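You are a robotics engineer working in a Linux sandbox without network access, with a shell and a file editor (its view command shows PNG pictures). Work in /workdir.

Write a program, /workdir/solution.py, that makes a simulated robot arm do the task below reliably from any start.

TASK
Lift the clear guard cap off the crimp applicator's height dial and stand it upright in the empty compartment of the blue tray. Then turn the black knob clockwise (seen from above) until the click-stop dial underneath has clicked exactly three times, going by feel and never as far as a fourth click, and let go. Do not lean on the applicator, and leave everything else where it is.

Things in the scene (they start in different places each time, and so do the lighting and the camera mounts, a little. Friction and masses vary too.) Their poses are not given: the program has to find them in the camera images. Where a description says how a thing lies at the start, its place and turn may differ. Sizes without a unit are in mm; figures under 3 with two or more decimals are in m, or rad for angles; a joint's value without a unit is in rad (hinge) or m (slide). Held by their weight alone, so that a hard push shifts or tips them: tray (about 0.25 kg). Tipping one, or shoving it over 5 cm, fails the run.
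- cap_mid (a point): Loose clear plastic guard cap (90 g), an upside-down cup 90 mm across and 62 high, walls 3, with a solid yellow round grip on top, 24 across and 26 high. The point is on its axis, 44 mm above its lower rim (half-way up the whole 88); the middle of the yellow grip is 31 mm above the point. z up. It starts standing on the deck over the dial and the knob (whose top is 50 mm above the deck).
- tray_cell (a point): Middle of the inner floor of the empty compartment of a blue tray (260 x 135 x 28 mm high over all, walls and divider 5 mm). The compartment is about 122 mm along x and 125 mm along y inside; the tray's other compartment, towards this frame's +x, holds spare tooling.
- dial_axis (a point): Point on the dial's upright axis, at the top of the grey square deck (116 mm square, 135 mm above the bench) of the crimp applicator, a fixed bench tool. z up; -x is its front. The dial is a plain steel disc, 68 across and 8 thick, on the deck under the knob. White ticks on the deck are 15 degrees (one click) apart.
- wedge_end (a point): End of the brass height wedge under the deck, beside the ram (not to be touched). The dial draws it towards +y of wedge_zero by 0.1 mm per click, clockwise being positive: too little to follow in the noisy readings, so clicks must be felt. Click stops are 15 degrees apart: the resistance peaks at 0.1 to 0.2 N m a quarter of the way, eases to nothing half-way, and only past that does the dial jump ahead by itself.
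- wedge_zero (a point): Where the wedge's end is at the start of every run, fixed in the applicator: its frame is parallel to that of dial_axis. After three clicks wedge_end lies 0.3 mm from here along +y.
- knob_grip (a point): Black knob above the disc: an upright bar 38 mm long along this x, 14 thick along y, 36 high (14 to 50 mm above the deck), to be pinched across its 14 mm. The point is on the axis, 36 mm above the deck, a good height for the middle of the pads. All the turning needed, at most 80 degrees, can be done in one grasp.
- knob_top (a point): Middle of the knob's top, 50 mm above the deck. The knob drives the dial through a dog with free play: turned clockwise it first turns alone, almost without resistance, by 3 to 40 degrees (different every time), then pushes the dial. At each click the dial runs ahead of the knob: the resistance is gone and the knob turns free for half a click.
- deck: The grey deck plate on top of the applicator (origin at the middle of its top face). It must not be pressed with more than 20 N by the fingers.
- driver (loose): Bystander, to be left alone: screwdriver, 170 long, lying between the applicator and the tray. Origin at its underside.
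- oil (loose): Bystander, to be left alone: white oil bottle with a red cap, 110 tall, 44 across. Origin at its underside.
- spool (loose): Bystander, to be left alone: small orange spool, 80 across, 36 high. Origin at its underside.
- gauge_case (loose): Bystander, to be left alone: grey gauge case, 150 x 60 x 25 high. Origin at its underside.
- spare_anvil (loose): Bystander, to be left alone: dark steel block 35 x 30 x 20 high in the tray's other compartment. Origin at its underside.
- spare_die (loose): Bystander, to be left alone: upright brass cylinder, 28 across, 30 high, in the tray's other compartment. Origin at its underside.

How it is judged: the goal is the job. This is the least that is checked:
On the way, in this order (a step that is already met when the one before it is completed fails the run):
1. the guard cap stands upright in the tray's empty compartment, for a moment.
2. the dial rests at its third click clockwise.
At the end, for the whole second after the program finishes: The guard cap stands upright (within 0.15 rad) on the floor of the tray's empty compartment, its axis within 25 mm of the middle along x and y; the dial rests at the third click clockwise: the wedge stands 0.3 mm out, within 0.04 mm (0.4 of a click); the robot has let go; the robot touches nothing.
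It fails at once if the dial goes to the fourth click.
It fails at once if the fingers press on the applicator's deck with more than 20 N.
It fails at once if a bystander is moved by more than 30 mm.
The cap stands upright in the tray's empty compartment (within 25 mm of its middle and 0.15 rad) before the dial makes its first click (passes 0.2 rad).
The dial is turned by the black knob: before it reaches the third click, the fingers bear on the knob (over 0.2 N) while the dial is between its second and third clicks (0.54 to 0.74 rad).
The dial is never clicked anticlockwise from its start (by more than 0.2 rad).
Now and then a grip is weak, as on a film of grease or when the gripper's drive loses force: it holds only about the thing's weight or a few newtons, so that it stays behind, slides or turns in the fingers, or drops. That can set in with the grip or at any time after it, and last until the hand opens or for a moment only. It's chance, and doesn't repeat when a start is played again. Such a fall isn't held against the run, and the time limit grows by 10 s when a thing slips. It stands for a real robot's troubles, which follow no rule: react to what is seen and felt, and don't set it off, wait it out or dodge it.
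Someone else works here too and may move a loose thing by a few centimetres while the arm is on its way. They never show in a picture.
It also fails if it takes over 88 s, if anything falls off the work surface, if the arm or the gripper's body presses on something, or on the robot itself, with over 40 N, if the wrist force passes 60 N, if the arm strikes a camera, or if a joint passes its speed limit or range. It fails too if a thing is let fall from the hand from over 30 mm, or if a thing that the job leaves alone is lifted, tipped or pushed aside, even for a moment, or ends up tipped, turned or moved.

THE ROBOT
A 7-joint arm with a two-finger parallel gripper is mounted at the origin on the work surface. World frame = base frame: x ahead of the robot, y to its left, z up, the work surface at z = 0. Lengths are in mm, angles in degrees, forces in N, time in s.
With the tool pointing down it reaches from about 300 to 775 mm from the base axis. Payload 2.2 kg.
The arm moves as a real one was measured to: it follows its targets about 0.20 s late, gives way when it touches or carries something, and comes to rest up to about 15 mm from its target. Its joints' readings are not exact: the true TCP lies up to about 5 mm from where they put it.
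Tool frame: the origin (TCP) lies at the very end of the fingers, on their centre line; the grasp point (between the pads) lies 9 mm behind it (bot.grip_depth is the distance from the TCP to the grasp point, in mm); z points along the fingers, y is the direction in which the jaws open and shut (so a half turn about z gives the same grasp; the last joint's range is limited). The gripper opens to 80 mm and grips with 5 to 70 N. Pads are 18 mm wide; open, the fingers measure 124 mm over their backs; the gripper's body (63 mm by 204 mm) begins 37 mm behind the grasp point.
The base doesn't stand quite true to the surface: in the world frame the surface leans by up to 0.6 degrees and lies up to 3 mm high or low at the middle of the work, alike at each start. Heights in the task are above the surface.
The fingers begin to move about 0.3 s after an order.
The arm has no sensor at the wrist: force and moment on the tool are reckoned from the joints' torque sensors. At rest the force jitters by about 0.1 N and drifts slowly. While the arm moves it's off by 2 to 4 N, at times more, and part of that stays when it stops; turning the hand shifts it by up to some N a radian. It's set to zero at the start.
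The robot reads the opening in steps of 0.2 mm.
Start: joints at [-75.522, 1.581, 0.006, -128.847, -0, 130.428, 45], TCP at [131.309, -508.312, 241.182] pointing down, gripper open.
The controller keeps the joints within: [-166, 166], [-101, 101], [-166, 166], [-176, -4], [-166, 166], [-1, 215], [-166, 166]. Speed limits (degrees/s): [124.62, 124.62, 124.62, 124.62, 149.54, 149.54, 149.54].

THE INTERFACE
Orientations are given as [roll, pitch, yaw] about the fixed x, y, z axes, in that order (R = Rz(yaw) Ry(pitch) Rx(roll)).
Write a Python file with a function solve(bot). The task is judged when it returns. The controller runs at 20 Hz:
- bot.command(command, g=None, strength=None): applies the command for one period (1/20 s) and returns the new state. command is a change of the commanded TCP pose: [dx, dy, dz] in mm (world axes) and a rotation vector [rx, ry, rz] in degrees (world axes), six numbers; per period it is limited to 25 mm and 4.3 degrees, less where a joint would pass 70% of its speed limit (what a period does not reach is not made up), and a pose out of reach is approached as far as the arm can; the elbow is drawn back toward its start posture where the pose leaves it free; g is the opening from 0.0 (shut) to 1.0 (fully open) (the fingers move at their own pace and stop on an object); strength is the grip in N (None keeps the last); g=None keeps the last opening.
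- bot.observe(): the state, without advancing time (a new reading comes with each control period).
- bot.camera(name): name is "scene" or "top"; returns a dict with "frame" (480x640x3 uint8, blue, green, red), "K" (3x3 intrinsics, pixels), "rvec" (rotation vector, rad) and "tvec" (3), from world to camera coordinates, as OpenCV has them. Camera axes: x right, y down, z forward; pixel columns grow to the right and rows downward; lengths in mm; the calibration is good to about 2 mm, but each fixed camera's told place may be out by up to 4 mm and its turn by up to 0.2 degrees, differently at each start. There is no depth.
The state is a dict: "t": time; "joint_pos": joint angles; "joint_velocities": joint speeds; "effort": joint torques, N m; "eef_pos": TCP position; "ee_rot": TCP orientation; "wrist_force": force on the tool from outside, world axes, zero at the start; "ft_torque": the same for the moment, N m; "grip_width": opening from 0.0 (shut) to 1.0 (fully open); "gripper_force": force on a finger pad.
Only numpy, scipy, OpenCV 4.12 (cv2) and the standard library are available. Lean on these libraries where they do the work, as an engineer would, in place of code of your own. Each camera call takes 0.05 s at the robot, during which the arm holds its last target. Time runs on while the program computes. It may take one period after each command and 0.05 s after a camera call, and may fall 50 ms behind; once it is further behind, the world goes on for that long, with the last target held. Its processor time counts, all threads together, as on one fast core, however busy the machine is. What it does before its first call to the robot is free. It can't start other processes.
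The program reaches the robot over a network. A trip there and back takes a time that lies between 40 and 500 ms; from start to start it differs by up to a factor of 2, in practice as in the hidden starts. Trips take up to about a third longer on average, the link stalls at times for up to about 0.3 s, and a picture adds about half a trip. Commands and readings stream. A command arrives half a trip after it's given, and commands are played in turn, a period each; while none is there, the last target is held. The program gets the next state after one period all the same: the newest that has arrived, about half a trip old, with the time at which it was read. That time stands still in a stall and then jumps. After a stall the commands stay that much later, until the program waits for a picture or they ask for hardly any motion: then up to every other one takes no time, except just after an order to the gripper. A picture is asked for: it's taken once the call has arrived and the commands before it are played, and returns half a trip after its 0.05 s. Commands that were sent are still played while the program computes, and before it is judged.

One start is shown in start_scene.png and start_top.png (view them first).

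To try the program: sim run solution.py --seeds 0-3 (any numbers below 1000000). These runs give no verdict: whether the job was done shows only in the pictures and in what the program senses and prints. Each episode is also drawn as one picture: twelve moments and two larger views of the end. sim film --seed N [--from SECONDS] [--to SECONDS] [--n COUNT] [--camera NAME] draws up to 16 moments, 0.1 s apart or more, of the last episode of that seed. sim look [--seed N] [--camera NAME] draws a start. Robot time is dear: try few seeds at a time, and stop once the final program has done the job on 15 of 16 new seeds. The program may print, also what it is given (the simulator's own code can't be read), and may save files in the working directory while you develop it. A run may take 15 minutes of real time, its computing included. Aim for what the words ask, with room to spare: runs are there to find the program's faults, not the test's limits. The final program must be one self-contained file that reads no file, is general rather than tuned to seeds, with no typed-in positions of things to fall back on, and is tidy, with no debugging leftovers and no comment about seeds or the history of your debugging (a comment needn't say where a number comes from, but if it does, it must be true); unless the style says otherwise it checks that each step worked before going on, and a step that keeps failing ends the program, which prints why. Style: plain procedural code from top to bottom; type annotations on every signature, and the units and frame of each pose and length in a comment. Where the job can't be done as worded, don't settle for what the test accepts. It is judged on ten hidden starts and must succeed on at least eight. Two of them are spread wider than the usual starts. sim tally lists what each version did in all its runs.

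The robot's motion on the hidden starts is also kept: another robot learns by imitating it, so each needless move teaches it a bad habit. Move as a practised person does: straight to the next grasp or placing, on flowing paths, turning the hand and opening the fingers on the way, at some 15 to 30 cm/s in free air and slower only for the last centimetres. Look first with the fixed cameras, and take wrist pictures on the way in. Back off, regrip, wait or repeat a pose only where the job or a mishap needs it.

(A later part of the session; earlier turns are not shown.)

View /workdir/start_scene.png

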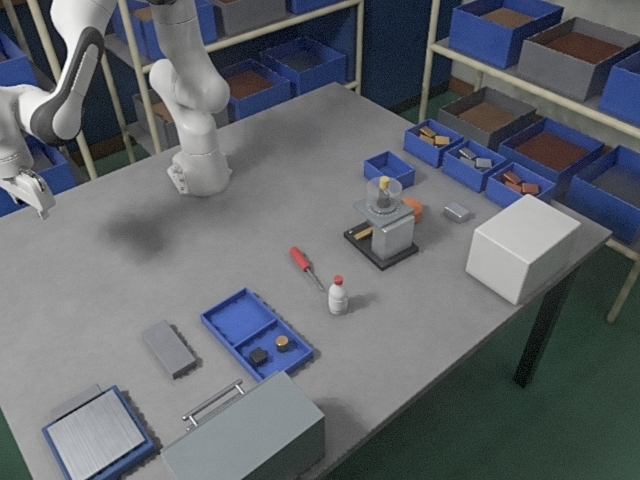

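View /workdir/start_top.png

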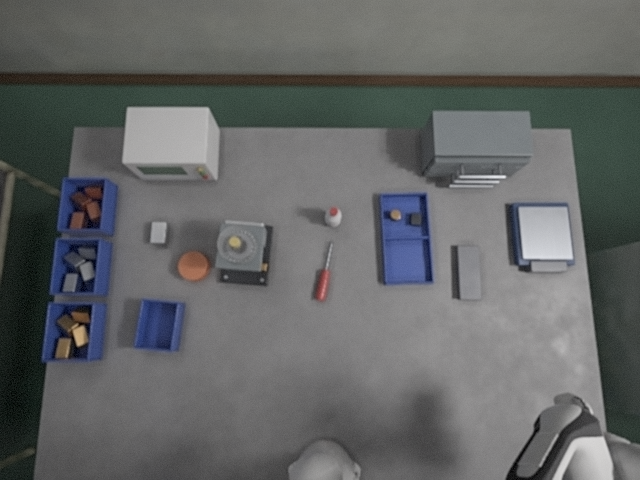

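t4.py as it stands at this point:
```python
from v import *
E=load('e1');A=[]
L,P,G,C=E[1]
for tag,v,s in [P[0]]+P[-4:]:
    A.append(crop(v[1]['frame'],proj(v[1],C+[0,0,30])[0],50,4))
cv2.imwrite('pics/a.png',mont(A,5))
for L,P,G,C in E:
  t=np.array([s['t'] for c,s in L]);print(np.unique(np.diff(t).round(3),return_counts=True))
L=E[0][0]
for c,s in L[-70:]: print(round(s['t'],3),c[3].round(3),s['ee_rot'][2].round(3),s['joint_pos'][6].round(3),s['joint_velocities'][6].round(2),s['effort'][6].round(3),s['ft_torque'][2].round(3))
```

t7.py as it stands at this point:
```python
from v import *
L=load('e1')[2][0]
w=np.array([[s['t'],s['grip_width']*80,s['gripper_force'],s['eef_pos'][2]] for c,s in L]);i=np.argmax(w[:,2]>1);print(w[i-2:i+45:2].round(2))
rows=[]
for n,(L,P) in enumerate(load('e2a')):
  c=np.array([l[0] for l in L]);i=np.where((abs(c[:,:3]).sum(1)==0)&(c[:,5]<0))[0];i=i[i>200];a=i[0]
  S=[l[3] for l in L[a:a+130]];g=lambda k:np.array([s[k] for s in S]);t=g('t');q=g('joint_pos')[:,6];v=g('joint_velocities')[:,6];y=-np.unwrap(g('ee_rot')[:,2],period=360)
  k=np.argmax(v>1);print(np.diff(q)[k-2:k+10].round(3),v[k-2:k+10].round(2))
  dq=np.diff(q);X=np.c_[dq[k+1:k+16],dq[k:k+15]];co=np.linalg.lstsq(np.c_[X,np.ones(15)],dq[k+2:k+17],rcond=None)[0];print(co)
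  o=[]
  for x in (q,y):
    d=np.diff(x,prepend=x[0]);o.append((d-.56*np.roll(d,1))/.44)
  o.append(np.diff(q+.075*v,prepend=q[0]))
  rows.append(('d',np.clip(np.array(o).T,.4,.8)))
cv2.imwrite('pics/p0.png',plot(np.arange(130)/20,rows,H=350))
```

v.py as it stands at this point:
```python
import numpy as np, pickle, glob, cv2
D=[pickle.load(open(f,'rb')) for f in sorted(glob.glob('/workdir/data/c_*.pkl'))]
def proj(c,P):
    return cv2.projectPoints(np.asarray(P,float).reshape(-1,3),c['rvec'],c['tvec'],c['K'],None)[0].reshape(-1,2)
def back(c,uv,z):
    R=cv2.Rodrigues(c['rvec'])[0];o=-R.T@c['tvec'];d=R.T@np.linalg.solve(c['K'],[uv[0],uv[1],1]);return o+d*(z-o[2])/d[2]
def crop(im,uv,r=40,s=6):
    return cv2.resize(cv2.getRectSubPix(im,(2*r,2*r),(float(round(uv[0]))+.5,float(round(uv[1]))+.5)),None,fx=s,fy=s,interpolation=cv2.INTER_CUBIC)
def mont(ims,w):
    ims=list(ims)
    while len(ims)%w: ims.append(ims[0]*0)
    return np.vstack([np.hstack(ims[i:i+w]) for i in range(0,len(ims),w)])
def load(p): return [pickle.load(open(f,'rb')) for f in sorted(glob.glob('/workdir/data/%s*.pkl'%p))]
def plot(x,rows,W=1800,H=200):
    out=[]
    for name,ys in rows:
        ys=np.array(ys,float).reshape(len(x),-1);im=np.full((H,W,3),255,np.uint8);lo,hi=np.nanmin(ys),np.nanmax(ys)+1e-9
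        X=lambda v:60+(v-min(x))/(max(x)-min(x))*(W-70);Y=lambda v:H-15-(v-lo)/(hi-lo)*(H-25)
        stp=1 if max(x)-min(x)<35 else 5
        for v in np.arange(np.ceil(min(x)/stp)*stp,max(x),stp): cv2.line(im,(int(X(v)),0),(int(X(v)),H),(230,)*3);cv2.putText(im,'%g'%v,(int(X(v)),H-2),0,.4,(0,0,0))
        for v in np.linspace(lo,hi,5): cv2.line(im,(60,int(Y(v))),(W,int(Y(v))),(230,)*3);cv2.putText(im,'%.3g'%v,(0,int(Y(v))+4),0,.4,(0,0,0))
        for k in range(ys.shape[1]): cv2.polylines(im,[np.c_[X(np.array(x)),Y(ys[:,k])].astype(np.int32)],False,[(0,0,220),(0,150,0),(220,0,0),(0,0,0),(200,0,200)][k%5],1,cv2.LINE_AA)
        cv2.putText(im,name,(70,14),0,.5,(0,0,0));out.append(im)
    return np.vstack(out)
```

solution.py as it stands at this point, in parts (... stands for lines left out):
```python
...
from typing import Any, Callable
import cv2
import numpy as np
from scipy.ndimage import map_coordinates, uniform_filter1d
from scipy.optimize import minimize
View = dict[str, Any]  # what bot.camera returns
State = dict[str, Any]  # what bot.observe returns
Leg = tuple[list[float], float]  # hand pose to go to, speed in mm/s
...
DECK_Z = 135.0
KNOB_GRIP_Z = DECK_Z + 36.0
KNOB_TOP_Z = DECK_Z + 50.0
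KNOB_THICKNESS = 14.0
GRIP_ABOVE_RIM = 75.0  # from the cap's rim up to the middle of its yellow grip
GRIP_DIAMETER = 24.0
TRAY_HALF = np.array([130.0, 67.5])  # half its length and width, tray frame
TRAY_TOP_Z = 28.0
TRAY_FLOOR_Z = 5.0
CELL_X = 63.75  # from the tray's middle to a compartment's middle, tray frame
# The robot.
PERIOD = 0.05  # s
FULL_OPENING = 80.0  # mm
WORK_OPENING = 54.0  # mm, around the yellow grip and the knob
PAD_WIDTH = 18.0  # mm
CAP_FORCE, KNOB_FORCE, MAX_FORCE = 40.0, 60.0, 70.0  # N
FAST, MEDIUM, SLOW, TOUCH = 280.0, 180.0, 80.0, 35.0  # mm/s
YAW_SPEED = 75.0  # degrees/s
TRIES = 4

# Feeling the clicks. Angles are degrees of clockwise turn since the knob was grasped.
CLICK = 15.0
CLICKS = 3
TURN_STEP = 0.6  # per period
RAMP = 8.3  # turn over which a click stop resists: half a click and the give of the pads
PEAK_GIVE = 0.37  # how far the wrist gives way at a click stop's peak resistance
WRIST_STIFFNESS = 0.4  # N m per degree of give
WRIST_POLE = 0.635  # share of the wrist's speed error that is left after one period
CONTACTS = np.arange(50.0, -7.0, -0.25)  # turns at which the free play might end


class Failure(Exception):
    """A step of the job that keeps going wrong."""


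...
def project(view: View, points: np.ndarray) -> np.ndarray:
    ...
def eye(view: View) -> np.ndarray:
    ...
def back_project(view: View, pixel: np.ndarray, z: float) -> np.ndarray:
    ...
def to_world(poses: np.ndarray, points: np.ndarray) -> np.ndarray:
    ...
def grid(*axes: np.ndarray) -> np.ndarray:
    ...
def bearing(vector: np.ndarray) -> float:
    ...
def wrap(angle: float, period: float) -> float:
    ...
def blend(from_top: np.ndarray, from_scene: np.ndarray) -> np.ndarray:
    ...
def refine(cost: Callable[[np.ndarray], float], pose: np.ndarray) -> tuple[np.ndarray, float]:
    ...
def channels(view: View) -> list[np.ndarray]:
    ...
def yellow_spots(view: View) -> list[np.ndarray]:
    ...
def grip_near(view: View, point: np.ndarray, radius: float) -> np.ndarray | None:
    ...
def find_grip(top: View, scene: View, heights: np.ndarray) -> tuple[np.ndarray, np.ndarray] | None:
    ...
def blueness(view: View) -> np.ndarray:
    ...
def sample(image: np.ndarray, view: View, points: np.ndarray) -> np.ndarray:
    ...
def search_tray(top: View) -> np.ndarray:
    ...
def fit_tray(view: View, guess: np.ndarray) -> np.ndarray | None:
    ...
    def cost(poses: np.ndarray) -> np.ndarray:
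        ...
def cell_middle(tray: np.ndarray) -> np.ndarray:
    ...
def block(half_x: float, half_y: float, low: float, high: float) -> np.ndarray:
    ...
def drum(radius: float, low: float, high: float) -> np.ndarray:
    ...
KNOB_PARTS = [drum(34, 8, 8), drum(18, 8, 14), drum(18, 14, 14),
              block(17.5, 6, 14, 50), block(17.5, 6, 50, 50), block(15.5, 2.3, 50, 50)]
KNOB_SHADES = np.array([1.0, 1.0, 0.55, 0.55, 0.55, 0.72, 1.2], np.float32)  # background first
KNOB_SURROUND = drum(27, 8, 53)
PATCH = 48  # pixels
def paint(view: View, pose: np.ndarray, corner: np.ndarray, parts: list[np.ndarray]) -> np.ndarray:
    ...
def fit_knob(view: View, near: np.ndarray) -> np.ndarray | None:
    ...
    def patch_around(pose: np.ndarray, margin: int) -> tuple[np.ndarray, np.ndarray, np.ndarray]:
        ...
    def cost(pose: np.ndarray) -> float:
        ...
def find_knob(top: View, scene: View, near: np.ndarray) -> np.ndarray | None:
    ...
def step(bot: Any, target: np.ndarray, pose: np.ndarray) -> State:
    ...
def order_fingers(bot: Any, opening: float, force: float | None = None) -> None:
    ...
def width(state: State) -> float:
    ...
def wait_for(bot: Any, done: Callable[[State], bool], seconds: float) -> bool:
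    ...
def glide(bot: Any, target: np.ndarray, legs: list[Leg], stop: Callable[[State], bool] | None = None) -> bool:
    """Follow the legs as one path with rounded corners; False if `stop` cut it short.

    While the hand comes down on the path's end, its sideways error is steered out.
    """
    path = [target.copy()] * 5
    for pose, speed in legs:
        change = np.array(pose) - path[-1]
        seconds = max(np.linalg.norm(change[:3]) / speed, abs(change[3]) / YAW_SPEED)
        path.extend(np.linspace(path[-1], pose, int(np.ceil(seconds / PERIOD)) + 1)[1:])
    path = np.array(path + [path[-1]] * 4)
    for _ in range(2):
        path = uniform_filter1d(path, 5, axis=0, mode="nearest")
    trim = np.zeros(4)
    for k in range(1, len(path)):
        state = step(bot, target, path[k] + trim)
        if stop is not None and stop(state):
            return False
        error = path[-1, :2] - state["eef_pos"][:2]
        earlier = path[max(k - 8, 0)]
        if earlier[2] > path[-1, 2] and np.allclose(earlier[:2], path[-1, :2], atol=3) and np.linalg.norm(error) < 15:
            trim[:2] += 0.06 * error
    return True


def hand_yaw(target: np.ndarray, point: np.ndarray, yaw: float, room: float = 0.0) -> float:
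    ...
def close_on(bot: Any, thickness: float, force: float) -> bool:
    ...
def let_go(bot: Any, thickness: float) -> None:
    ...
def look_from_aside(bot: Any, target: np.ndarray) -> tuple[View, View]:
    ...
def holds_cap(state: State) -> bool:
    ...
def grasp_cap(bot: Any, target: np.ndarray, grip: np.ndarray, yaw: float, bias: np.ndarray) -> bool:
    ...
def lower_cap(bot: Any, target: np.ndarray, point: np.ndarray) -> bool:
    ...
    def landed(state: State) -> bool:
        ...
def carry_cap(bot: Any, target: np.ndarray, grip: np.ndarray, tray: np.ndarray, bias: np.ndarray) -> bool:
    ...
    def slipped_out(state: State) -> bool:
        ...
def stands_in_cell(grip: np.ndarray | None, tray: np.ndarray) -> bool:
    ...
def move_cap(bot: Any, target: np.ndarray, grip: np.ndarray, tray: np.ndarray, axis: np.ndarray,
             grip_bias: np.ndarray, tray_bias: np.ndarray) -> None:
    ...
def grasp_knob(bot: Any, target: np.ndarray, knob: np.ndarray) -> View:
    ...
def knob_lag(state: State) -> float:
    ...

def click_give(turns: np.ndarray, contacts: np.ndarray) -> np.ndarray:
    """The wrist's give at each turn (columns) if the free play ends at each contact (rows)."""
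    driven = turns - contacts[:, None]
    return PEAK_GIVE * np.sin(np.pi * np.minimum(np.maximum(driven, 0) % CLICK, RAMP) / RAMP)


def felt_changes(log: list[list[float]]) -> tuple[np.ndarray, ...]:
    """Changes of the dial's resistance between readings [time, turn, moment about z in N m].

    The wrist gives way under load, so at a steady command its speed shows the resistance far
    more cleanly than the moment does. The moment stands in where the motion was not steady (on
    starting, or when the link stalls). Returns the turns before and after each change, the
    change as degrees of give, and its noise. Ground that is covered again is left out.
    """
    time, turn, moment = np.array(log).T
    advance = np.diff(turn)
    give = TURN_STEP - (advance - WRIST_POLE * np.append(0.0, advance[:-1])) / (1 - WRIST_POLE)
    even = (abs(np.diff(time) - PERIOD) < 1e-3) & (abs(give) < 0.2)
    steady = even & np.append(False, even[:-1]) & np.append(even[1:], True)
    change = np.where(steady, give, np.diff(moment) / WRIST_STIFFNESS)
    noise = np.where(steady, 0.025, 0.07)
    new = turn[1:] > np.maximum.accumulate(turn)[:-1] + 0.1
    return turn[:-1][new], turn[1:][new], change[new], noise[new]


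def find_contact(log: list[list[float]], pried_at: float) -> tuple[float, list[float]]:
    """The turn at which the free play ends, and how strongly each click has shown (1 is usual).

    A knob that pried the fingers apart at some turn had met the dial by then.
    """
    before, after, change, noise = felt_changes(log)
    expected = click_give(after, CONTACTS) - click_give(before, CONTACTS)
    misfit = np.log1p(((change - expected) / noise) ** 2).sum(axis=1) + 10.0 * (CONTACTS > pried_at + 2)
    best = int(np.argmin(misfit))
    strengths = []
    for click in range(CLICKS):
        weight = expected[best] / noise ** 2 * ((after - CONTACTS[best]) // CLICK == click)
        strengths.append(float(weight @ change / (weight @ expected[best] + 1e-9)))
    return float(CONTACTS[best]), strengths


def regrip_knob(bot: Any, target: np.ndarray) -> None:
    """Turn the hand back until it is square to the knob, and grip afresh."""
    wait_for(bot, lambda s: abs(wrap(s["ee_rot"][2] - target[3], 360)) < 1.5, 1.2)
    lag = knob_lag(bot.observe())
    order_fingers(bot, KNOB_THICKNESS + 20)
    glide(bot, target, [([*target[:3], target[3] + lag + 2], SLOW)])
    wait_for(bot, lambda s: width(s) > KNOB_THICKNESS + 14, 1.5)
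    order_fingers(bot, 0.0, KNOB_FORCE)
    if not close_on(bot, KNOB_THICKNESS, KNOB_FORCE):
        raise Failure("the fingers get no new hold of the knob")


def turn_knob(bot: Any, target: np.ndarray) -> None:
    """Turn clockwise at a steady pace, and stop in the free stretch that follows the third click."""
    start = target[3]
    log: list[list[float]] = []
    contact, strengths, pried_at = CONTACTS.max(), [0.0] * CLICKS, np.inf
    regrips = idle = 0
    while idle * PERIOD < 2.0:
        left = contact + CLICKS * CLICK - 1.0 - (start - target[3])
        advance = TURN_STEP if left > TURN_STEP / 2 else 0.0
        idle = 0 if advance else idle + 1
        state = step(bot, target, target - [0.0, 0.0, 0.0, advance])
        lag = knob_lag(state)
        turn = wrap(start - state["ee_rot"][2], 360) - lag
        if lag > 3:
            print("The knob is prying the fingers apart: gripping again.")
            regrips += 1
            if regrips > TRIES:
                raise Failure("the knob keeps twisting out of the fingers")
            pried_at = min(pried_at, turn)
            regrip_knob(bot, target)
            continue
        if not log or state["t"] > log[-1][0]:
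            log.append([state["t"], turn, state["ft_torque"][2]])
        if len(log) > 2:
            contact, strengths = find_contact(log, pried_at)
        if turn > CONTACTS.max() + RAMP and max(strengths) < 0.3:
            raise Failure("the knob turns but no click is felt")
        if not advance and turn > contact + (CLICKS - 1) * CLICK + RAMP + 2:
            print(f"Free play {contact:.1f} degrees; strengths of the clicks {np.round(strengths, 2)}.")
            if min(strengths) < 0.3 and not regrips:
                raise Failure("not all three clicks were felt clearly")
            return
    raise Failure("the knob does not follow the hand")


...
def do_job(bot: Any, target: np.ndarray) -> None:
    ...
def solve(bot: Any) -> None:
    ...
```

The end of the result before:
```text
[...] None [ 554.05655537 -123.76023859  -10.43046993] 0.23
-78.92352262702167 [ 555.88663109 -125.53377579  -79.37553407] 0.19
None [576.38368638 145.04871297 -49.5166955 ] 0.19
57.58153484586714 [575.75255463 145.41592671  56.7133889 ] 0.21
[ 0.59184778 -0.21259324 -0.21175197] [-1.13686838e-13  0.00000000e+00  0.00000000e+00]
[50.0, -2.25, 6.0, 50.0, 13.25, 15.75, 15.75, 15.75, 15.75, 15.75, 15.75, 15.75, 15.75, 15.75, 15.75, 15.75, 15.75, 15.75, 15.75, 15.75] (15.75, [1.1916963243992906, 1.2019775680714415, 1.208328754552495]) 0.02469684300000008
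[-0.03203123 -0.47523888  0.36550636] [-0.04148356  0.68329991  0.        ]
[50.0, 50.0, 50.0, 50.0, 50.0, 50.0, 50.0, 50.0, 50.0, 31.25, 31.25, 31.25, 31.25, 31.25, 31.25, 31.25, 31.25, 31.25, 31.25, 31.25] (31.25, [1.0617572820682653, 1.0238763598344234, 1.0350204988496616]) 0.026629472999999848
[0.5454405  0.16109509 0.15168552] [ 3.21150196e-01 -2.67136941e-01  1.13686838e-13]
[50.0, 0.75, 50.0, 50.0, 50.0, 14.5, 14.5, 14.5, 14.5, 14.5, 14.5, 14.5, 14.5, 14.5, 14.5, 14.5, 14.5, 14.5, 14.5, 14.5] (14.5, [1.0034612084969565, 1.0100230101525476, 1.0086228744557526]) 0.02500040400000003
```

```bash
cd /workdir; cat > r.sh <<'E'
#!/bin/bash
# usage: r.sh tag seeds [extra file]
(cat solution.py; sed "s/TAG/$1/;s/AFTER/pass/" wrap.txt; [ -n "$3" ] && cat $3) > rec.py
sim run rec.py --seeds $2 | grep -v drawn | sed 's/(forces smoothed.*limit)//' | tee -a log_$1.txt
E
chmod +x r.sh; ./r.sh s1 0-3
cat > pl.py <<'E'
from v import *
from solution import *
import sys
def turnlog(L):
  c=np.array([l[0] for l in L]);i=np.where((abs(c[:,:3]).sum(1)==0)&(abs(c[:,5]+.6)<1e-6))[0]
  if not len(i): return None
  S=[l[3] for l in L[i[0]:i[-1]+14]];log=[]
  for s in S:
    if not log or s['t']>log[-1][0]: log.append([s['t'],wrap(S[0]['ee_rot'][2]-s['ee_rot'][2],360)-knob_lag(s),s['ft_torque'][2]])
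  return log
if __name__=='__main__':
 rows=[]
 for L,P in load(sys.argv[1]):
  log=turnlog(L)
  if not log: continue
  b,a,ch,no=felt_changes(log);c,st=find_contact(log,np.inf);e=click_give(a,np.array([c]))-click_give(b,np.array([c]))
  im=plot(np.r_[0,a,90],[('c=%.1f end=%.1f'%(c,log[-1][1]-c),np.clip(np.r_[[[-.2,.2,0]],np.c_[ch,e[0],(no>.03)*.05-.2],[[0,0,-.2]]],-.2,.2))],W=950,H=150);rows.append(im)
 cv2.imwrite('pics/a.png',mont(rows,2))
E
cat > pf.py <<'E'
from v import *
import sys
L,P=load(sys.argv[1])[0]
S=[l[3] for l in L];g=lambda k:np.array([s[k] for s in S]);t=g('t');p=g('eef_pos');v=np.r_[0,np.linalg.norm(np.diff(p,axis=0),axis=1)/np.maximum(np.diff(t),.05)]
cv2.imwrite('pics/p0.png',plot(t,[('xy',p[:,:2]),('z',p[:,2]),('v',v),('yaw,j7',np.c_[np.unwrap(g('ee_rot')[:,2],period=360),g('joint_pos')[:,6]]),('F',g('wrist_force')),('grip',np.c_[g('grip_width')*80,g('gripper_force')])],H=170))
E
python3 pl.py s1; python3 pf.py s1
```

View /workdir/pics/a.png

View /workdir/pics/p0.png

```text
seed 0: ran (21.9 s, 0.26 s of it while the program computed)
  peaks : {'wrist_N': 8.26, 'joint_speed': 0.65}
  printed:
    Free play 23.8 degrees; strengths of the clicks [0.96 0.98 0.97].
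    Done: the cap is in the tray and the dial has clicked three times.
    s1_1799222930667333042.pkl
seed 1: ran (21.22 s, 0.25 s of it while the program computed)
  peaks : {'wrist_N': 6.6, 'joint_speed': 0.27}
  printed:
    Free play 15.8 degrees; strengths of the clicks [1.2  1.22 1.22].
    Done: the cap is in the tray and the dial has clicked three times.
    s1_1799222930045412865.pkl
seed 2: ran (22.62 s, 0.24 s of it while the program computed)
  peaks : {'wrist_N': 5.91, 'joint_speed': 0.46}
  printed:
    Free play 18.2 degrees; strengths of the clicks [1.   1.   1.01].
    Done: the cap is in the tray and the dial has clicked three times.
    s1_1799222931680603213.pkl
seed 3: ran (22.48 s, 0.23 s of it while the program computed)
  peaks : {'wrist_N': 6.91, 'joint_speed': 0.21}
  printed:
    Free play 30.2 degrees; strengths of the clicks [1.09 1.1  1.08].
    Done: the cap is in the tray and the dial has clicked three times.
    s1_1799222929906820210.pkl
4 run
```

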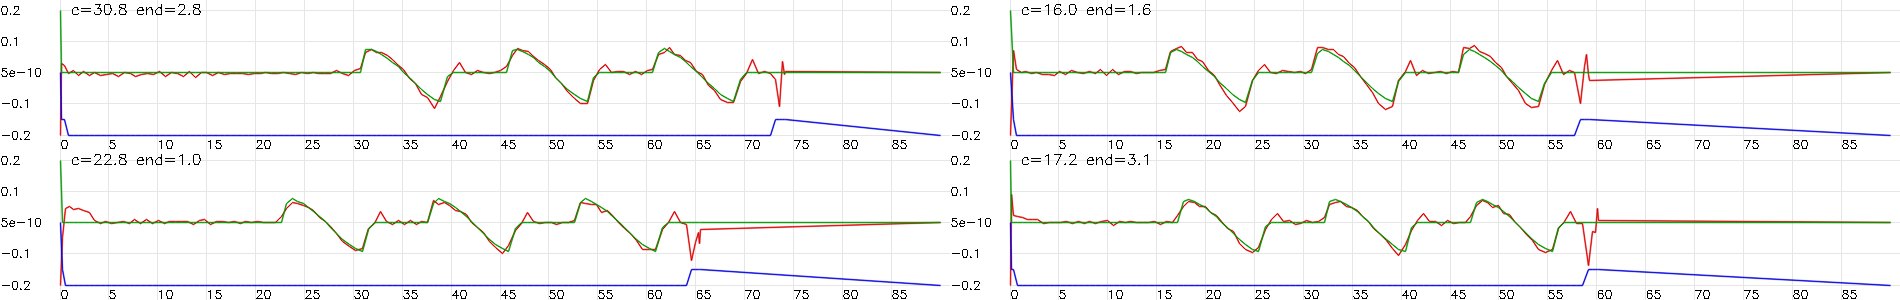

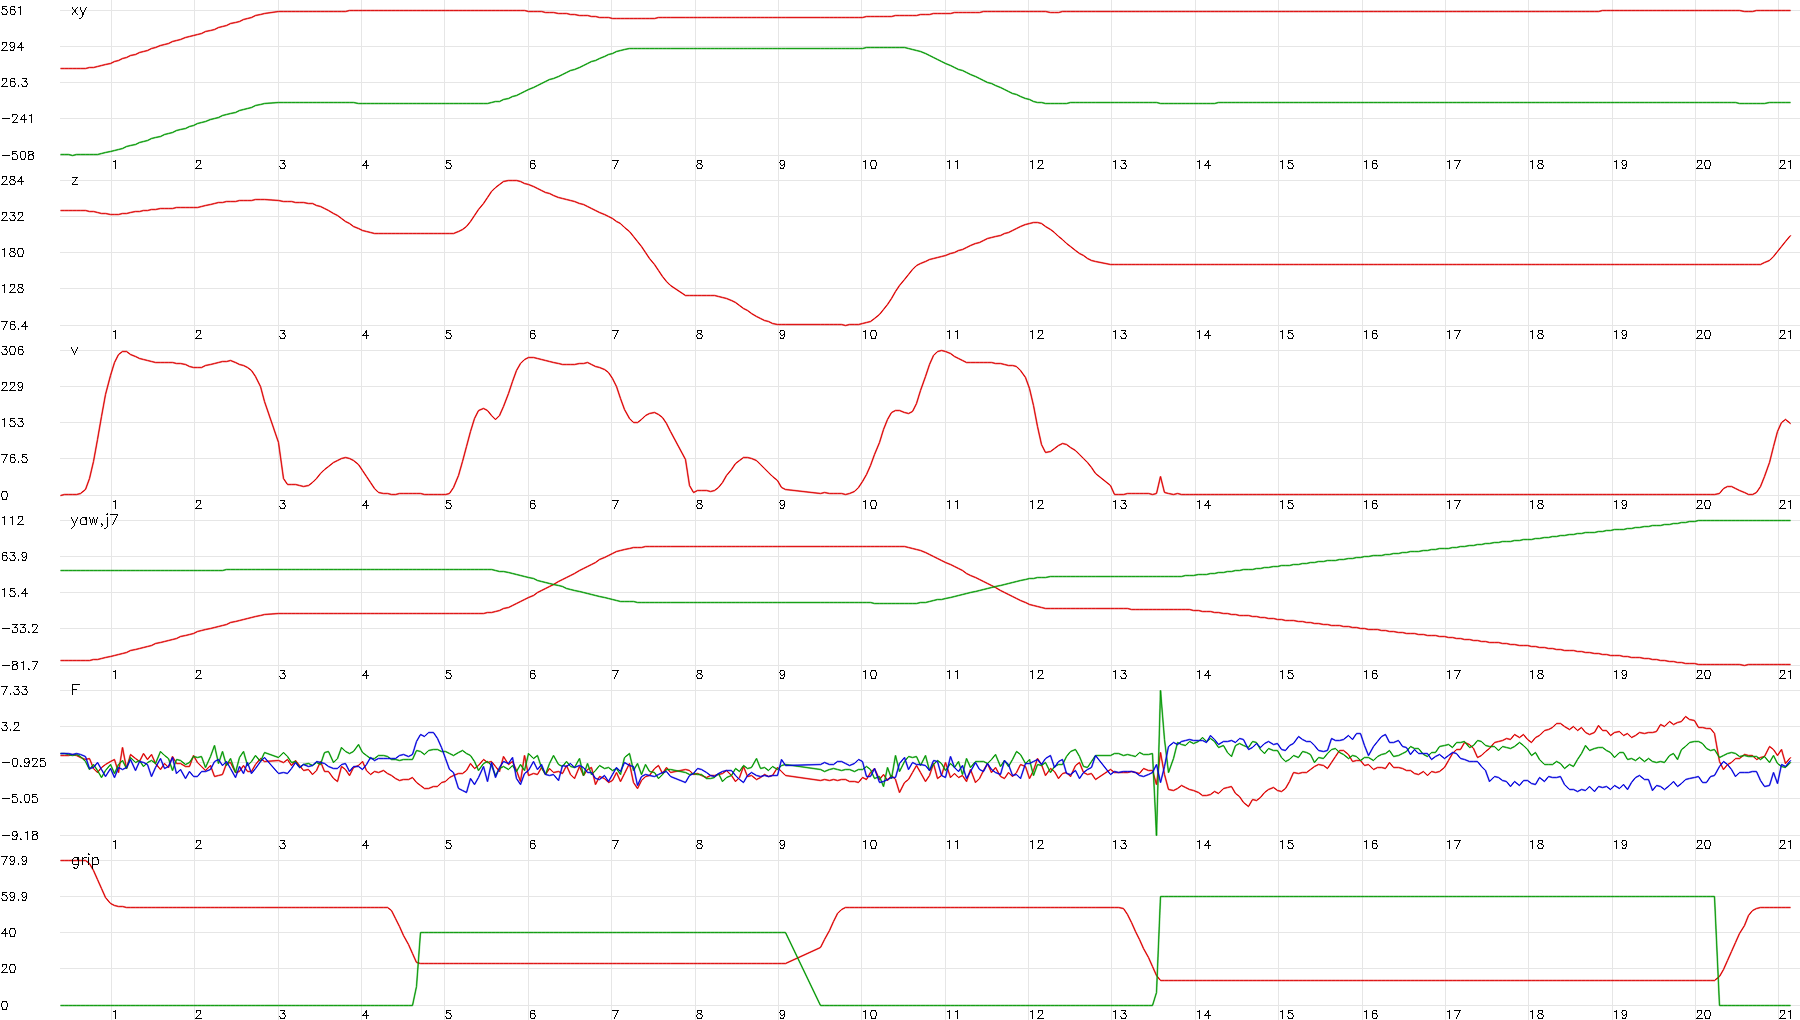

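```bash
cd /workdir; cat > t11.py <<'E'
from v import *
np.set_printoptions(suppress=True,linewidth=200)
for L,P in load('s1')[2:]:
  c=np.array([l[0] for l in L]);i=np.where((abs(c[:,:3]).sum(1)==0)&(abs(c[:,5]+.6)<1e-6))[0][0]
  for l in L[i-6:i+18]: s=l[3];print(round(s['t'],2),l[0].round(2),s['eef_pos'].round(2),s['ee_rot'].round(2),s['joint_pos'][[0,2,4,6]].round(2),round(s['gripper_force']))
  print()
E
python3 t11.py
```

```bash
cd /workdir; ls -t pics | head -5; cp pics/$(ls -t pics | grep 'film_.*_0.png' | head -1) pics/f.png
```

View /workdir/pics/f.png

```text
13.36 [0. 0. 0. 0. 0. 0.] [519.25 206.15 163.98] [-179.39   -0.69  131.75] [ 13.95   7.69  -2.22 -63.69] 0
13.41 [0. 0. 0. 0. 0. 0.] [519.28 206.08 163.95] [-179.38   -0.66  131.77] [ 14.08   7.56  -2.23 -63.7 ] 0
13.46 [0. 0. 0. 0. 0. 0.] [519.3  206.03 163.92] [-179.36   -0.63  131.78] [ 14.2    7.44  -2.22 -63.71] 0
13.51 [0. 0. 0. 0. 0. 0.] [519.38 206.04 163.92] [-179.37   -0.6   131.8 ] [ 14.33   7.31  -2.23 -63.72] 1
13.56 [0. 0. 0. 0. 0. 0.] [519.99 207.07 163.81] [-179.53   -0.52  131.89] [ 14.48   7.24  -2.24 -63.72] 60
13.61 [-4.76 -0.29  0.    0.    0.    0.  ] [520.14 206.97 163.94] [-179.53   -0.48  131.89] [ 14.61   7.1   -2.24 -63.72] 60
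13.66 [ 0.   0.   0.   0.   0.  -0.6] [520.15 206.92 163.91] [-179.52   -0.45  131.89] [ 14.73   6.98  -2.24 -63.72] 60
13.71 [ 0.   0.   0.   0.   0.  -0.6] [520.12 207.   163.89] [-179.51   -0.43  131.91] [ 14.84   6.88  -2.24 -63.72] 60
13.76 [ 0.   0.   0.   0.   0.  -0.6] [520.11 207.   163.89] [-179.5    -0.41  131.92] [ 14.95   6.78  -2.24 -63.72] 60
13.81 [ 0.   0.   0.   0.   0.  -0.6] [520.13 206.96 163.89] [-179.49   -0.38  131.92] [ 15.07   6.65  -2.24 -63.72] 60
13.86 [ 0.   0.   0.   0.   0.  -0.6] [520.13 206.95 163.89] [-179.48   -0.35  131.93] [ 15.21   6.52  -2.24 -63.72] 60
13.91 [ 0.   0.   0.   0.   0.  -0.6] [520.13 206.96 163.88] [-179.46   -0.31  131.89] [ 15.36   6.38  -2.24 -63.67] 60
13.96 [ 0.   0.   0.   0.   0.  -0.6] [520.12 206.97 163.87] [-179.45   -0.27  131.69] [ 15.52   6.23  -2.24 -63.45] 60
14.01 [ 0.   0.   0.   0.   0.  -0.6] [520.12 206.97 163.87] [-179.43   -0.23  131.35] [ 15.69   6.07  -2.24 -63.11] 60
14.06 [ 0.   0.   0.   0.   0.  -0.6] [520.11 206.99 163.86] [-179.42   -0.19  130.94] [ 15.85   5.91  -2.24 -62.68] 60
14.11 [ 0.   0.   0.   0.   0.  -0.6] [520.09 207.01 163.84] [-179.4    -0.15  130.48] [ 16.02   5.76  -2.24 -62.2 ] 60
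14.16 [ 0.   0.   0.   0.   0.  -0.6] [520.1  207.03 163.83] [-179.39   -0.11  129.98] [ 16.18   5.6   -2.24 -61.69] 60
14.21 [ 0.   0.   0.   0.   0.  -0.6] [520.14 207.07 163.83] [-179.39   -0.06  129.46] [ 16.34   5.45  -2.24 -61.16] 60
14.26 [ 0.   0.   0.   0.   0.  -0.6] [520.19 207.13 163.84] [-179.39   -0.02  128.92] [ 16.5    5.3   -2.24 -60.6 ] 60
14.31 [ 0.   0.   0.   0.   0.  -0.6] [520.23 207.17 163.84] [-179.39    0.02  128.36] [ 16.65   5.16  -2.23 -60.04] 60
14.36 [ 0.   0.   0.   0.   0.  -0.6] [520.29 207.21 163.84] [-179.4     0.05  127.79] [ 16.81   5.01  -2.21 -59.47] 60
14.41 [ 0.   0.   0.   0.   0.  -0.6] [520.33 207.27 163.84] [-179.41    0.07  127.2 ] [ 16.95   4.86  -2.16 -58.92] 60
14.46 [ 0.   0.   0.   0.   0.  -0.6] [520.39 207.3  163.84] [-179.43    0.08  126.61] [ 17.1    4.72  -2.11 -58.36] 60
14.51 [ 0.   0.   0.   0.   0.  -0.6] [520.44 207.33 163.85] [-179.44    0.09  126.02] [ 17.24   4.58  -2.06 -57.8 ] 60

14.46 [0. 0. 0. 0. 0. 0.] [574.16 144.2  164.04] [-179.41   -0.6   131.96] [  4.85   9.52  -4.13 -70.15] 0
14.51 [0. 0. 0. 0. 0. 0.] [574.19 144.08 163.98] [-179.38   -0.55  131.99] [  5.01   9.36  -4.13 -70.17] 0
14.56 [0. 0. 0. 0. 0. 0.] [574.23 144.   163.92] [-179.35   -0.51  132.01] [  5.17   9.2   -4.13 -70.19] 0
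14.61 [0. 0. 0. 0. 0. 0.] [574.26 143.89 163.86] [-179.32   -0.46  132.03] [  5.32   9.03  -4.13 -70.21] 0
14.66 [0. 0. 0. 0. 0. 0.] [574.34 143.71 163.84] [-179.3    -0.42  132.05] [  5.47   8.87  -4.13 -70.23] 59
14.71 [-5.46 -1.45  0.    0.    0.    0.  ] [574.35 143.77 163.81] [-179.28   -0.38  132.07] [  5.61   8.74  -4.13 -70.24] 59
14.76 [ 0.   0.   0.   0.   0.  -0.6] [574.36 143.81 163.8 ] [-179.26   -0.34  132.1 ] [  5.75   8.61  -4.13 -70.24] 59
14.81 [ 0.   0.   0.   0.   0.  -0.6] [574.38 143.79 163.8 ] [-179.24   -0.3   132.12] [  5.89   8.48  -4.13 -70.25] 59
14.86 [ 0.   0.   0.   0.   0.  -0.6] [574.38 143.77 163.82] [-179.22   -0.26  132.14] [  6.02   8.35  -4.13 -70.26] 59
14.91 [ 0.   0.   0.   0.   0.  -0.6] [574.38 143.77 163.82] [-179.2    -0.23  132.15] [  6.15   8.22  -4.13 -70.26] 59
14.96 [ 0.   0.   0.   0.   0.  -0.6] [574.38 143.76 163.82] [-179.18   -0.19  132.15] [  6.31   8.07  -4.12 -70.26] 59
15.01 [ 0.   0.   0.   0.   0.  -0.6] [574.38 143.75 163.82] [-179.17   -0.18  132.11] [  6.49   7.89  -4.05 -70.26] 59
15.06 [ 0.   0.   0.   0.   0.  -0.6] [574.38 143.73 163.82] [-179.18   -0.19  131.98] [  6.67   7.69  -3.92 -70.22] 59
15.11 [ 0.   0.   0.   0.   0.  -0.6] [574.37 143.74 163.83] [-179.18   -0.21  131.7 ] [  6.86   7.48  -3.79 -70.04] 59
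15.16 [ 0.   0.   0.   0.   0.  -0.6] [574.36 143.74 163.81] [-179.18   -0.22  131.31] [  7.06   7.28  -3.68 -69.73] 59
15.21 [ 0.   0.   0.   0.   0.  -0.6] [574.34 143.73 163.81] [-179.18   -0.22  130.85] [  7.26   7.07  -3.57 -69.34] 59
15.26 [ 0.   0.   0.   0.   0.  -0.6] [574.34 143.74 163.81] [-179.18   -0.21  130.34] [  7.45   6.87  -3.48 -68.9 ] 59
15.31 [ 0.   0.   0.   0.   0.  -0.6] [574.33 143.74 163.8 ] [-179.17   -0.2   129.81] [  7.65   6.67  -3.39 -68.42] 59
15.36 [ 0.   0.   0.   0.   0.  -0.6] [574.35 143.76 163.81] [-179.17   -0.19  129.25] [  7.84   6.47  -3.3  -67.92] 59
15.41 [ 0.   0.   0.   0.   0.  -0.6] [574.37 143.77 163.8 ] [-179.17   -0.18  128.68] [  8.03   6.28  -3.21 -67.41] 59
15.46 [ 0.   0.   0.   0.   0.  -0.6] [574.39 143.78 163.8 ] [-179.17   -0.17  128.09] [  8.21   6.09  -3.12 -66.88] 59
15.51 [ 0.   0.   0.   0.   0.  -0.6] [574.41 143.8  163.81] [-179.18   -0.16  127.5 ] [  8.39   5.91  -3.04 -66.35] 59
15.56 [ 0.   0.   0.   0.   0.  -0.6] [574.43 143.8  163.8 ] [-179.18   -0.15  126.91] [  8.57   5.72  -2.95 -65.81] 59
15.61 [ 0.   0.   0.   0.   0.  -0.6] [574.46 143.83 163.82] [-179.18   -0.14  126.32] [  8.74   5.54  -2.87 -65.27] 59
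```

```text
p0.png
a.png
film_22_3.png
film_22_2.png
film_22_1.png
```

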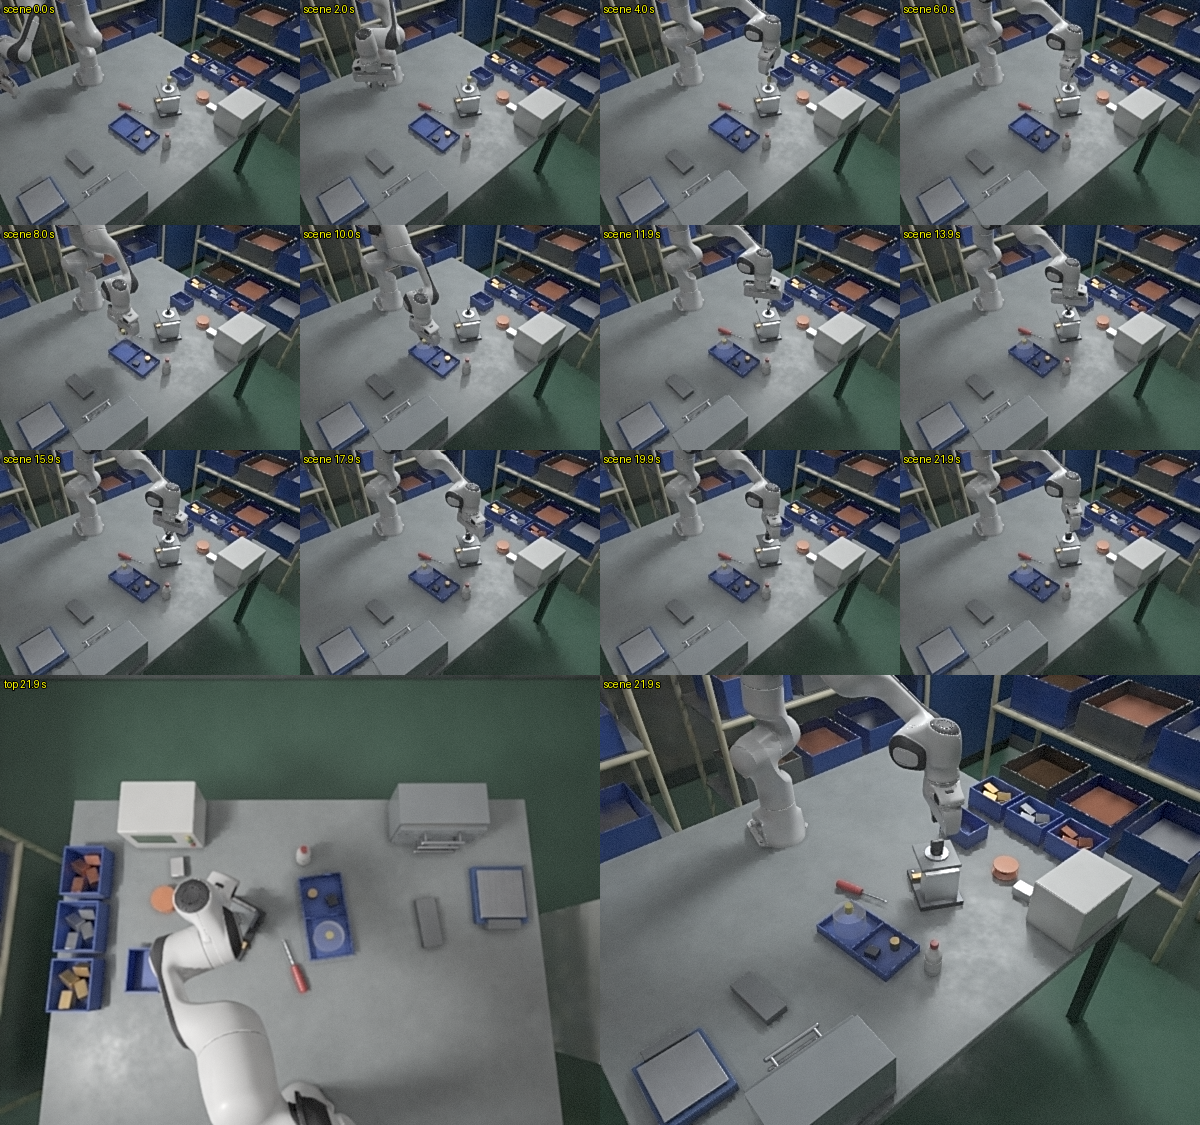

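```bash
cd /workdir; python3 - <<'E'
s=open('solution.py').read()
a=s.index('def felt_changes');b=s.index('def regrip_knob')
s=s[:a]+'''def find_contact(log: list[list[float]], pried_at: float) -> tuple[float, list[float]]:
    """The turn at which the free play ends, and how strongly each click has shown (1 is usual).

    The log's rows are [time in s, turn, last joint's angle, moment about z in N m]. The changes of
    resistance from row to row are compared with those that each possible contact would cause.
    The moment shows them, but noisily. The last joint gives way under load, so at a steady command
    its speed shows them far better, except on starting and when the link stalls. A knob that
    pried the fingers apart at some turn had met the dial by then.
    """
    time, turn, joint, moment = np.array(log).T
    expected = np.diff(click_give(turn, CONTACTS))
    fresh = turn[1:] > np.maximum.accumulate(turn)[:-1] + 0.1  # a click is felt only the first time

    advance = np.diff(joint)
    give = TURN_STEP - (advance - WRIST_POLE * np.append(0.0, advance[:-1])) / (1 - WRIST_POLE)
    even = (abs(np.diff(time) - PERIOD) < 1e-3) & (abs(give) < 0.22)
    steady = fresh & even & np.append(False, even[:-1]) & np.append(even[1:], True)
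    # The elbow's slow return to its posture adds a drift to the joint's speed.
    basis = np.vander(time[1:][steady] - time[0], 3)
    drift = (give - expected)[:, steady] @ np.linalg.pinv(basis).T @ basis.T

    # Both kinds of evidence side by side, in units of their noise.
    felt = np.hstack([(give[steady] - drift) / GIVE_NOISE,
                      np.tile(np.diff(moment)[fresh] / MOMENT_NOISE, (len(CONTACTS), 1))])
    model = np.hstack([expected[:, steady] / GIVE_NOISE, expected[:, fresh] * WRIST_STIFFNESS / MOMENT_NOISE])
    misfit = np.log1p((felt - model) ** 2).sum(axis=1) + 10.0 * (CONTACTS > pried_at + 2)
    best = int(np.argmin(misfit))
    clicks = (np.append(turn[1:][steady], turn[1:][fresh]) - CONTACTS[best]) // CLICK
    shapes = [model[best] * (clicks == click) for click in range(CLICKS)]
    return float(CONTACTS[best]), [float(shape @ felt[best] / (shape @ shape + 1e-9)) for shape in shapes]


'''+s[b:]
s=s.replace('log.append([state["t"], turn, state["ft_torque"][2]])','log.append([state["t"], turn, state["joint_pos"][6], state["ft_torque"][2]])')
s=s.replace('CONTACTS = np','GIVE_NOISE = 0.025  # degrees, on the change of the give in one period\nMOMENT_NOISE = 0.04  # N m, on the change of the moment in one period\nCONTACTS = np')
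s=s.replace('''        seconds = max(np.linalg.norm(change[:3]) / speed, abs(change[3]) / YAW_SPEED)
''','''        wrist_turn = change[3] - (bearing(np.array(pose)) - bearing(path[-1]))
        seconds = max(np.linalg.norm(change[:3]) / speed, abs(wrist_turn) / WRIST_SPEED, abs(change[3]) / YAW_SPEED)
''').replace('YAW_SPEED = 75.0  # degrees/s','YAW_SPEED, WRIST_SPEED = 75.0, 80.0  # degrees/s, of the hand and of the last joint')
open('solution.py','w').write(s)
E
cat > pl.py <<'E'
from v import *
import solution,sys
from solution import *
src=open('solution.py').read();ns={}
exec(src.replace('    return float(CONTACTS[best]), [','    global DBG;DBG=locals()\n    return float(CONTACTS[best]), ['),ns)
def turnlog(L):
  c=np.array([l[0] for l in L]);i=np.where((abs(c[:,:3]).sum(1)==0)&(abs(c[:,5]+.6)<1e-6))[0]
  if len(i)<20: return None
  S=[l[3] for l in L[i[0]:i[-1]+24]];log=[]
  for s in S:
    if (not log or s['t']>log[-1][0]) and knob_lag(s)<3: log.append([s['t'],wrap(S[0]['ee_rot'][2]-s['ee_rot'][2],360)-knob_lag(s),s['joint_pos'][6],s['ft_torque'][2]])
  return log
def ev(log):
  c,st=ns['find_contact'](log,np.inf);d=ns['DBG'];return c,st,d['misfit'][abs(CONTACTS-c)>5].min()-d['misfit'].min(),d
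if __name__=='__main__':
 rows=[]
 for tag in sys.argv[1:]:
  for f in sorted(glob.glob('data/%s*.pkl'%tag)):
   L,P=pickle.load(open(f,'rb'));log=turnlog(L)
   if not log: continue
   c,st,mg,d=ev(log);n=d['steady'].sum();b=d['best']
   rows.append(plot(np.r_[0,d['turn'][1:][d['steady']],90],[('%s c=%.1f end=%.1f margin=%.0f unsteady=%d'%(f[-9:-4],c,max(d['turn'])-c,mg,(d['fresh']&~d['steady']).sum()),np.clip(np.r_[[[-6,6]],np.c_[d['felt'][b,:n],d['model'][b,:n]],[[0,0]]],-6,6))],W=950,H=130))
 cv2.imwrite('pics/a.png',mont(rows,2))
E
cat > t12.py <<'E'
from pl import *
import time
rng=np.random.default_rng(0)
for L,P in load('s1'):
  log=np.array(turnlog(L));c,st,mg,d=ev(log);t0=time.process_time();[find_contact(log[:n],np.inf) for n in range(3,len(log))];print(c,mg,(time.process_time()-t0)/len(log))
  o=[]
  for play in (3,1,-1,-3,-5):
    l=log[log[:,1]>c-play].copy();l[:,1]-=c-play;r=ev(l);o.append((r[0],round(r[2]),round(r[1][0],2)))
  print(o);o=[]
  for s0 in range(-2,8):
    l=log[(log[:,1]<c+s0)|(log[:,1]>c+s0+4)];r=ev(l);o.append((r[0]-c,round(r[2])))
  print(o)
E
python3 t12.py
```

```text
30.75 21.251373854800164 0.0014723436666666668
[(3.0, 21, 0.96), (1.0, 20, 0.98), (-1.0, 16, 1.04), (-3.0, 12, 1.05), (-5.0, 8, 1.04)]
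[(0.0, 16), (0.0, 15), (0.0, 14), (0.0, 7), (0.0, 6), (0.0, 9), (0.0, 11), (0.0, 10), (0.0, 11), (0.0, 15)]
16.0 22.742550027128694 0.0009829261944444433
[(3.0, 26, 1.14), (1.0, 25, 1.16), (-1.0, 18, 1.23), (-3.0, 15, 1.21), (-5.0, 11, 1.27)]
[(0.0, 19), (0.0, 18), (0.0, 17), (0.0, 10), (0.0, 9), (0.0, 11), (0.0, 15), (0.0, 16), (0.0, 15), (0.0, 18)]
22.75 20.410594804896647 0.0010549806115702483
[(3.0, 20, 0.85), (1.0, 19, 0.86), (-1.0, 14, 0.93), (-3.0, 11, 0.96), (-5.0, 7, 0.94)]
[(0.0, 16), (0.0, 15), (0.0, 14), (0.0, 10), (0.0, 7), (0.0, 9), (0.0, 11), (0.0, 12), (0.0, 12), (0.0, 12)]
17.25 18.38815466388499 0.0009897751071428584
[(3.0, 18, 0.86), (1.0, 17, 0.88), (-1.0, 14, 0.92), (-3.0, 11, 0.98), (-5.0, 8, 0.95)]
[(0.0, 13), (0.0, 12), (-0.25, 11), (-0.25, 6), (-0.25, 6), (-0.25, 8), (-0.25, 10), (-0.25, 8), (-0.25, 9), (0.0, 12)]
```

```bash
cd /workdir; ./r.sh s2 4-13; python3 pl.py s2
```

View /workdir/pics/a.png

```text
seed 4: ran (23.51 s, 0.31 s of it while the program computed)
  peaks : {'wrist_N': 8.86, 'joint_speed': 0.47}
  printed:
    Free play 30.5 degrees; strengths of the clicks [1.14 1.12 1.17].
    Done: the cap is in the tray and the dial has clicked three times.
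    s2_1799223028246211369.pkl
seed 5: ran (22.94 s, 0.24 s of it while the program computed)
  peaks : {'wrist_N': 6.14, 'joint_speed': 0.49}
  printed:
    The grip on the cap is giving: tightening it.
    Free play 30.8 degrees; strengths of the clicks [0.85 0.84 0.96].
    Done: the cap is in the tray and the dial has clicked three times.
    s2_1799223027953150895.pkl
seed 6: ran (18.29 s, 0.23 s of it while the program computed)
  peaks : {'wrist_N': 6.11, 'joint_speed': 0.42}
  printed:
    Giving up: the cap is not seen standing in the tray, so the dial is left alone.
    s2_1799223023858128350.pkl
seed 7: ran (22.02 s, 0.24 s of it while the program computed)
  peaks : {'wrist_N': 7.93, 'joint_speed': 0.54}
  printed:
    The grip on the cap is giving: tightening it.
    Free play 14.0 degrees; strengths of the clicks [0.77 0.78 0.84].
    Done: the cap is in the tray and the dial has clicked three times.
    s2_1799223027988573848.pkl
seed 8: ran (24.77 s, 0.23 s of it while the program computed)
  peaks : {'wrist_N': 5.47, 'joint_speed': 0.43}
  printed:
    Free play 31.8 degrees; strengths of the clicks [0.87 0.91 0.91].
    Done: the cap is in the tray and the dial has clicked three times.
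    s2_1799223047111419566.pkl
seed 9: ran (22.23 s, 0.29 s of it while the program computed)
  peaks : {'wrist_N': 6.89, 'joint_speed': 0.54}
  printed:
    Free play 29.2 degrees; strengths of the clicks [0.78 0.78 0.77].
    Done: the cap is in the tray and the dial has clicked three times.
    s2_1799223048344405845.pkl
seed 10: ran (23.18 s, 0.27 s of it while the program computed)
  peaks : {'wrist_N': 5.16, 'joint_speed': 0.55}
  printed:
    Free play 28.8 degrees; strengths of the clicks [0.78 0.68 0.76].
    Done: the cap is in the tray and the dial has clicked three times.
    s2_1799223048451865679.pkl
seed 11: ran (22.38 s, 0.28 s of it while the program computed)
  peaks : {'wrist_N': 8.14, 'joint_speed': 0.48}
  printed:
    Free play 24.0 degrees; strengths of the clicks [0.75 0.77 0.79].
    Done: the cap is in the tray and the dial has clicked three times.
    s2_1799223050550903105.pkl
seed 12: ran (22.73 s, 0.26 s of it while the program computed)
  peaks : {'wrist_N': 7.28, 'joint_speed': 0.54}
  printed:
    Free play 35.2 degrees; strengths of the clicks [1.16 1.09 1.12].
    Done: the cap is in the tray and the dial has clicked three times.
    s2_1799223069220968000.pkl
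seed 13: ran (21.56 s, 0.26 s of it while the program computed)
  peaks : {'wrist_N': 10.42, 'joint_speed': 0.55}
  printed:
    Free play 21.5 degrees; strengths of the clicks [0.81 0.82 0.81].
    Done: the cap is in the tray and the dial has clicked three times.
    s2_1799223067624457429.pkl
10 run
```

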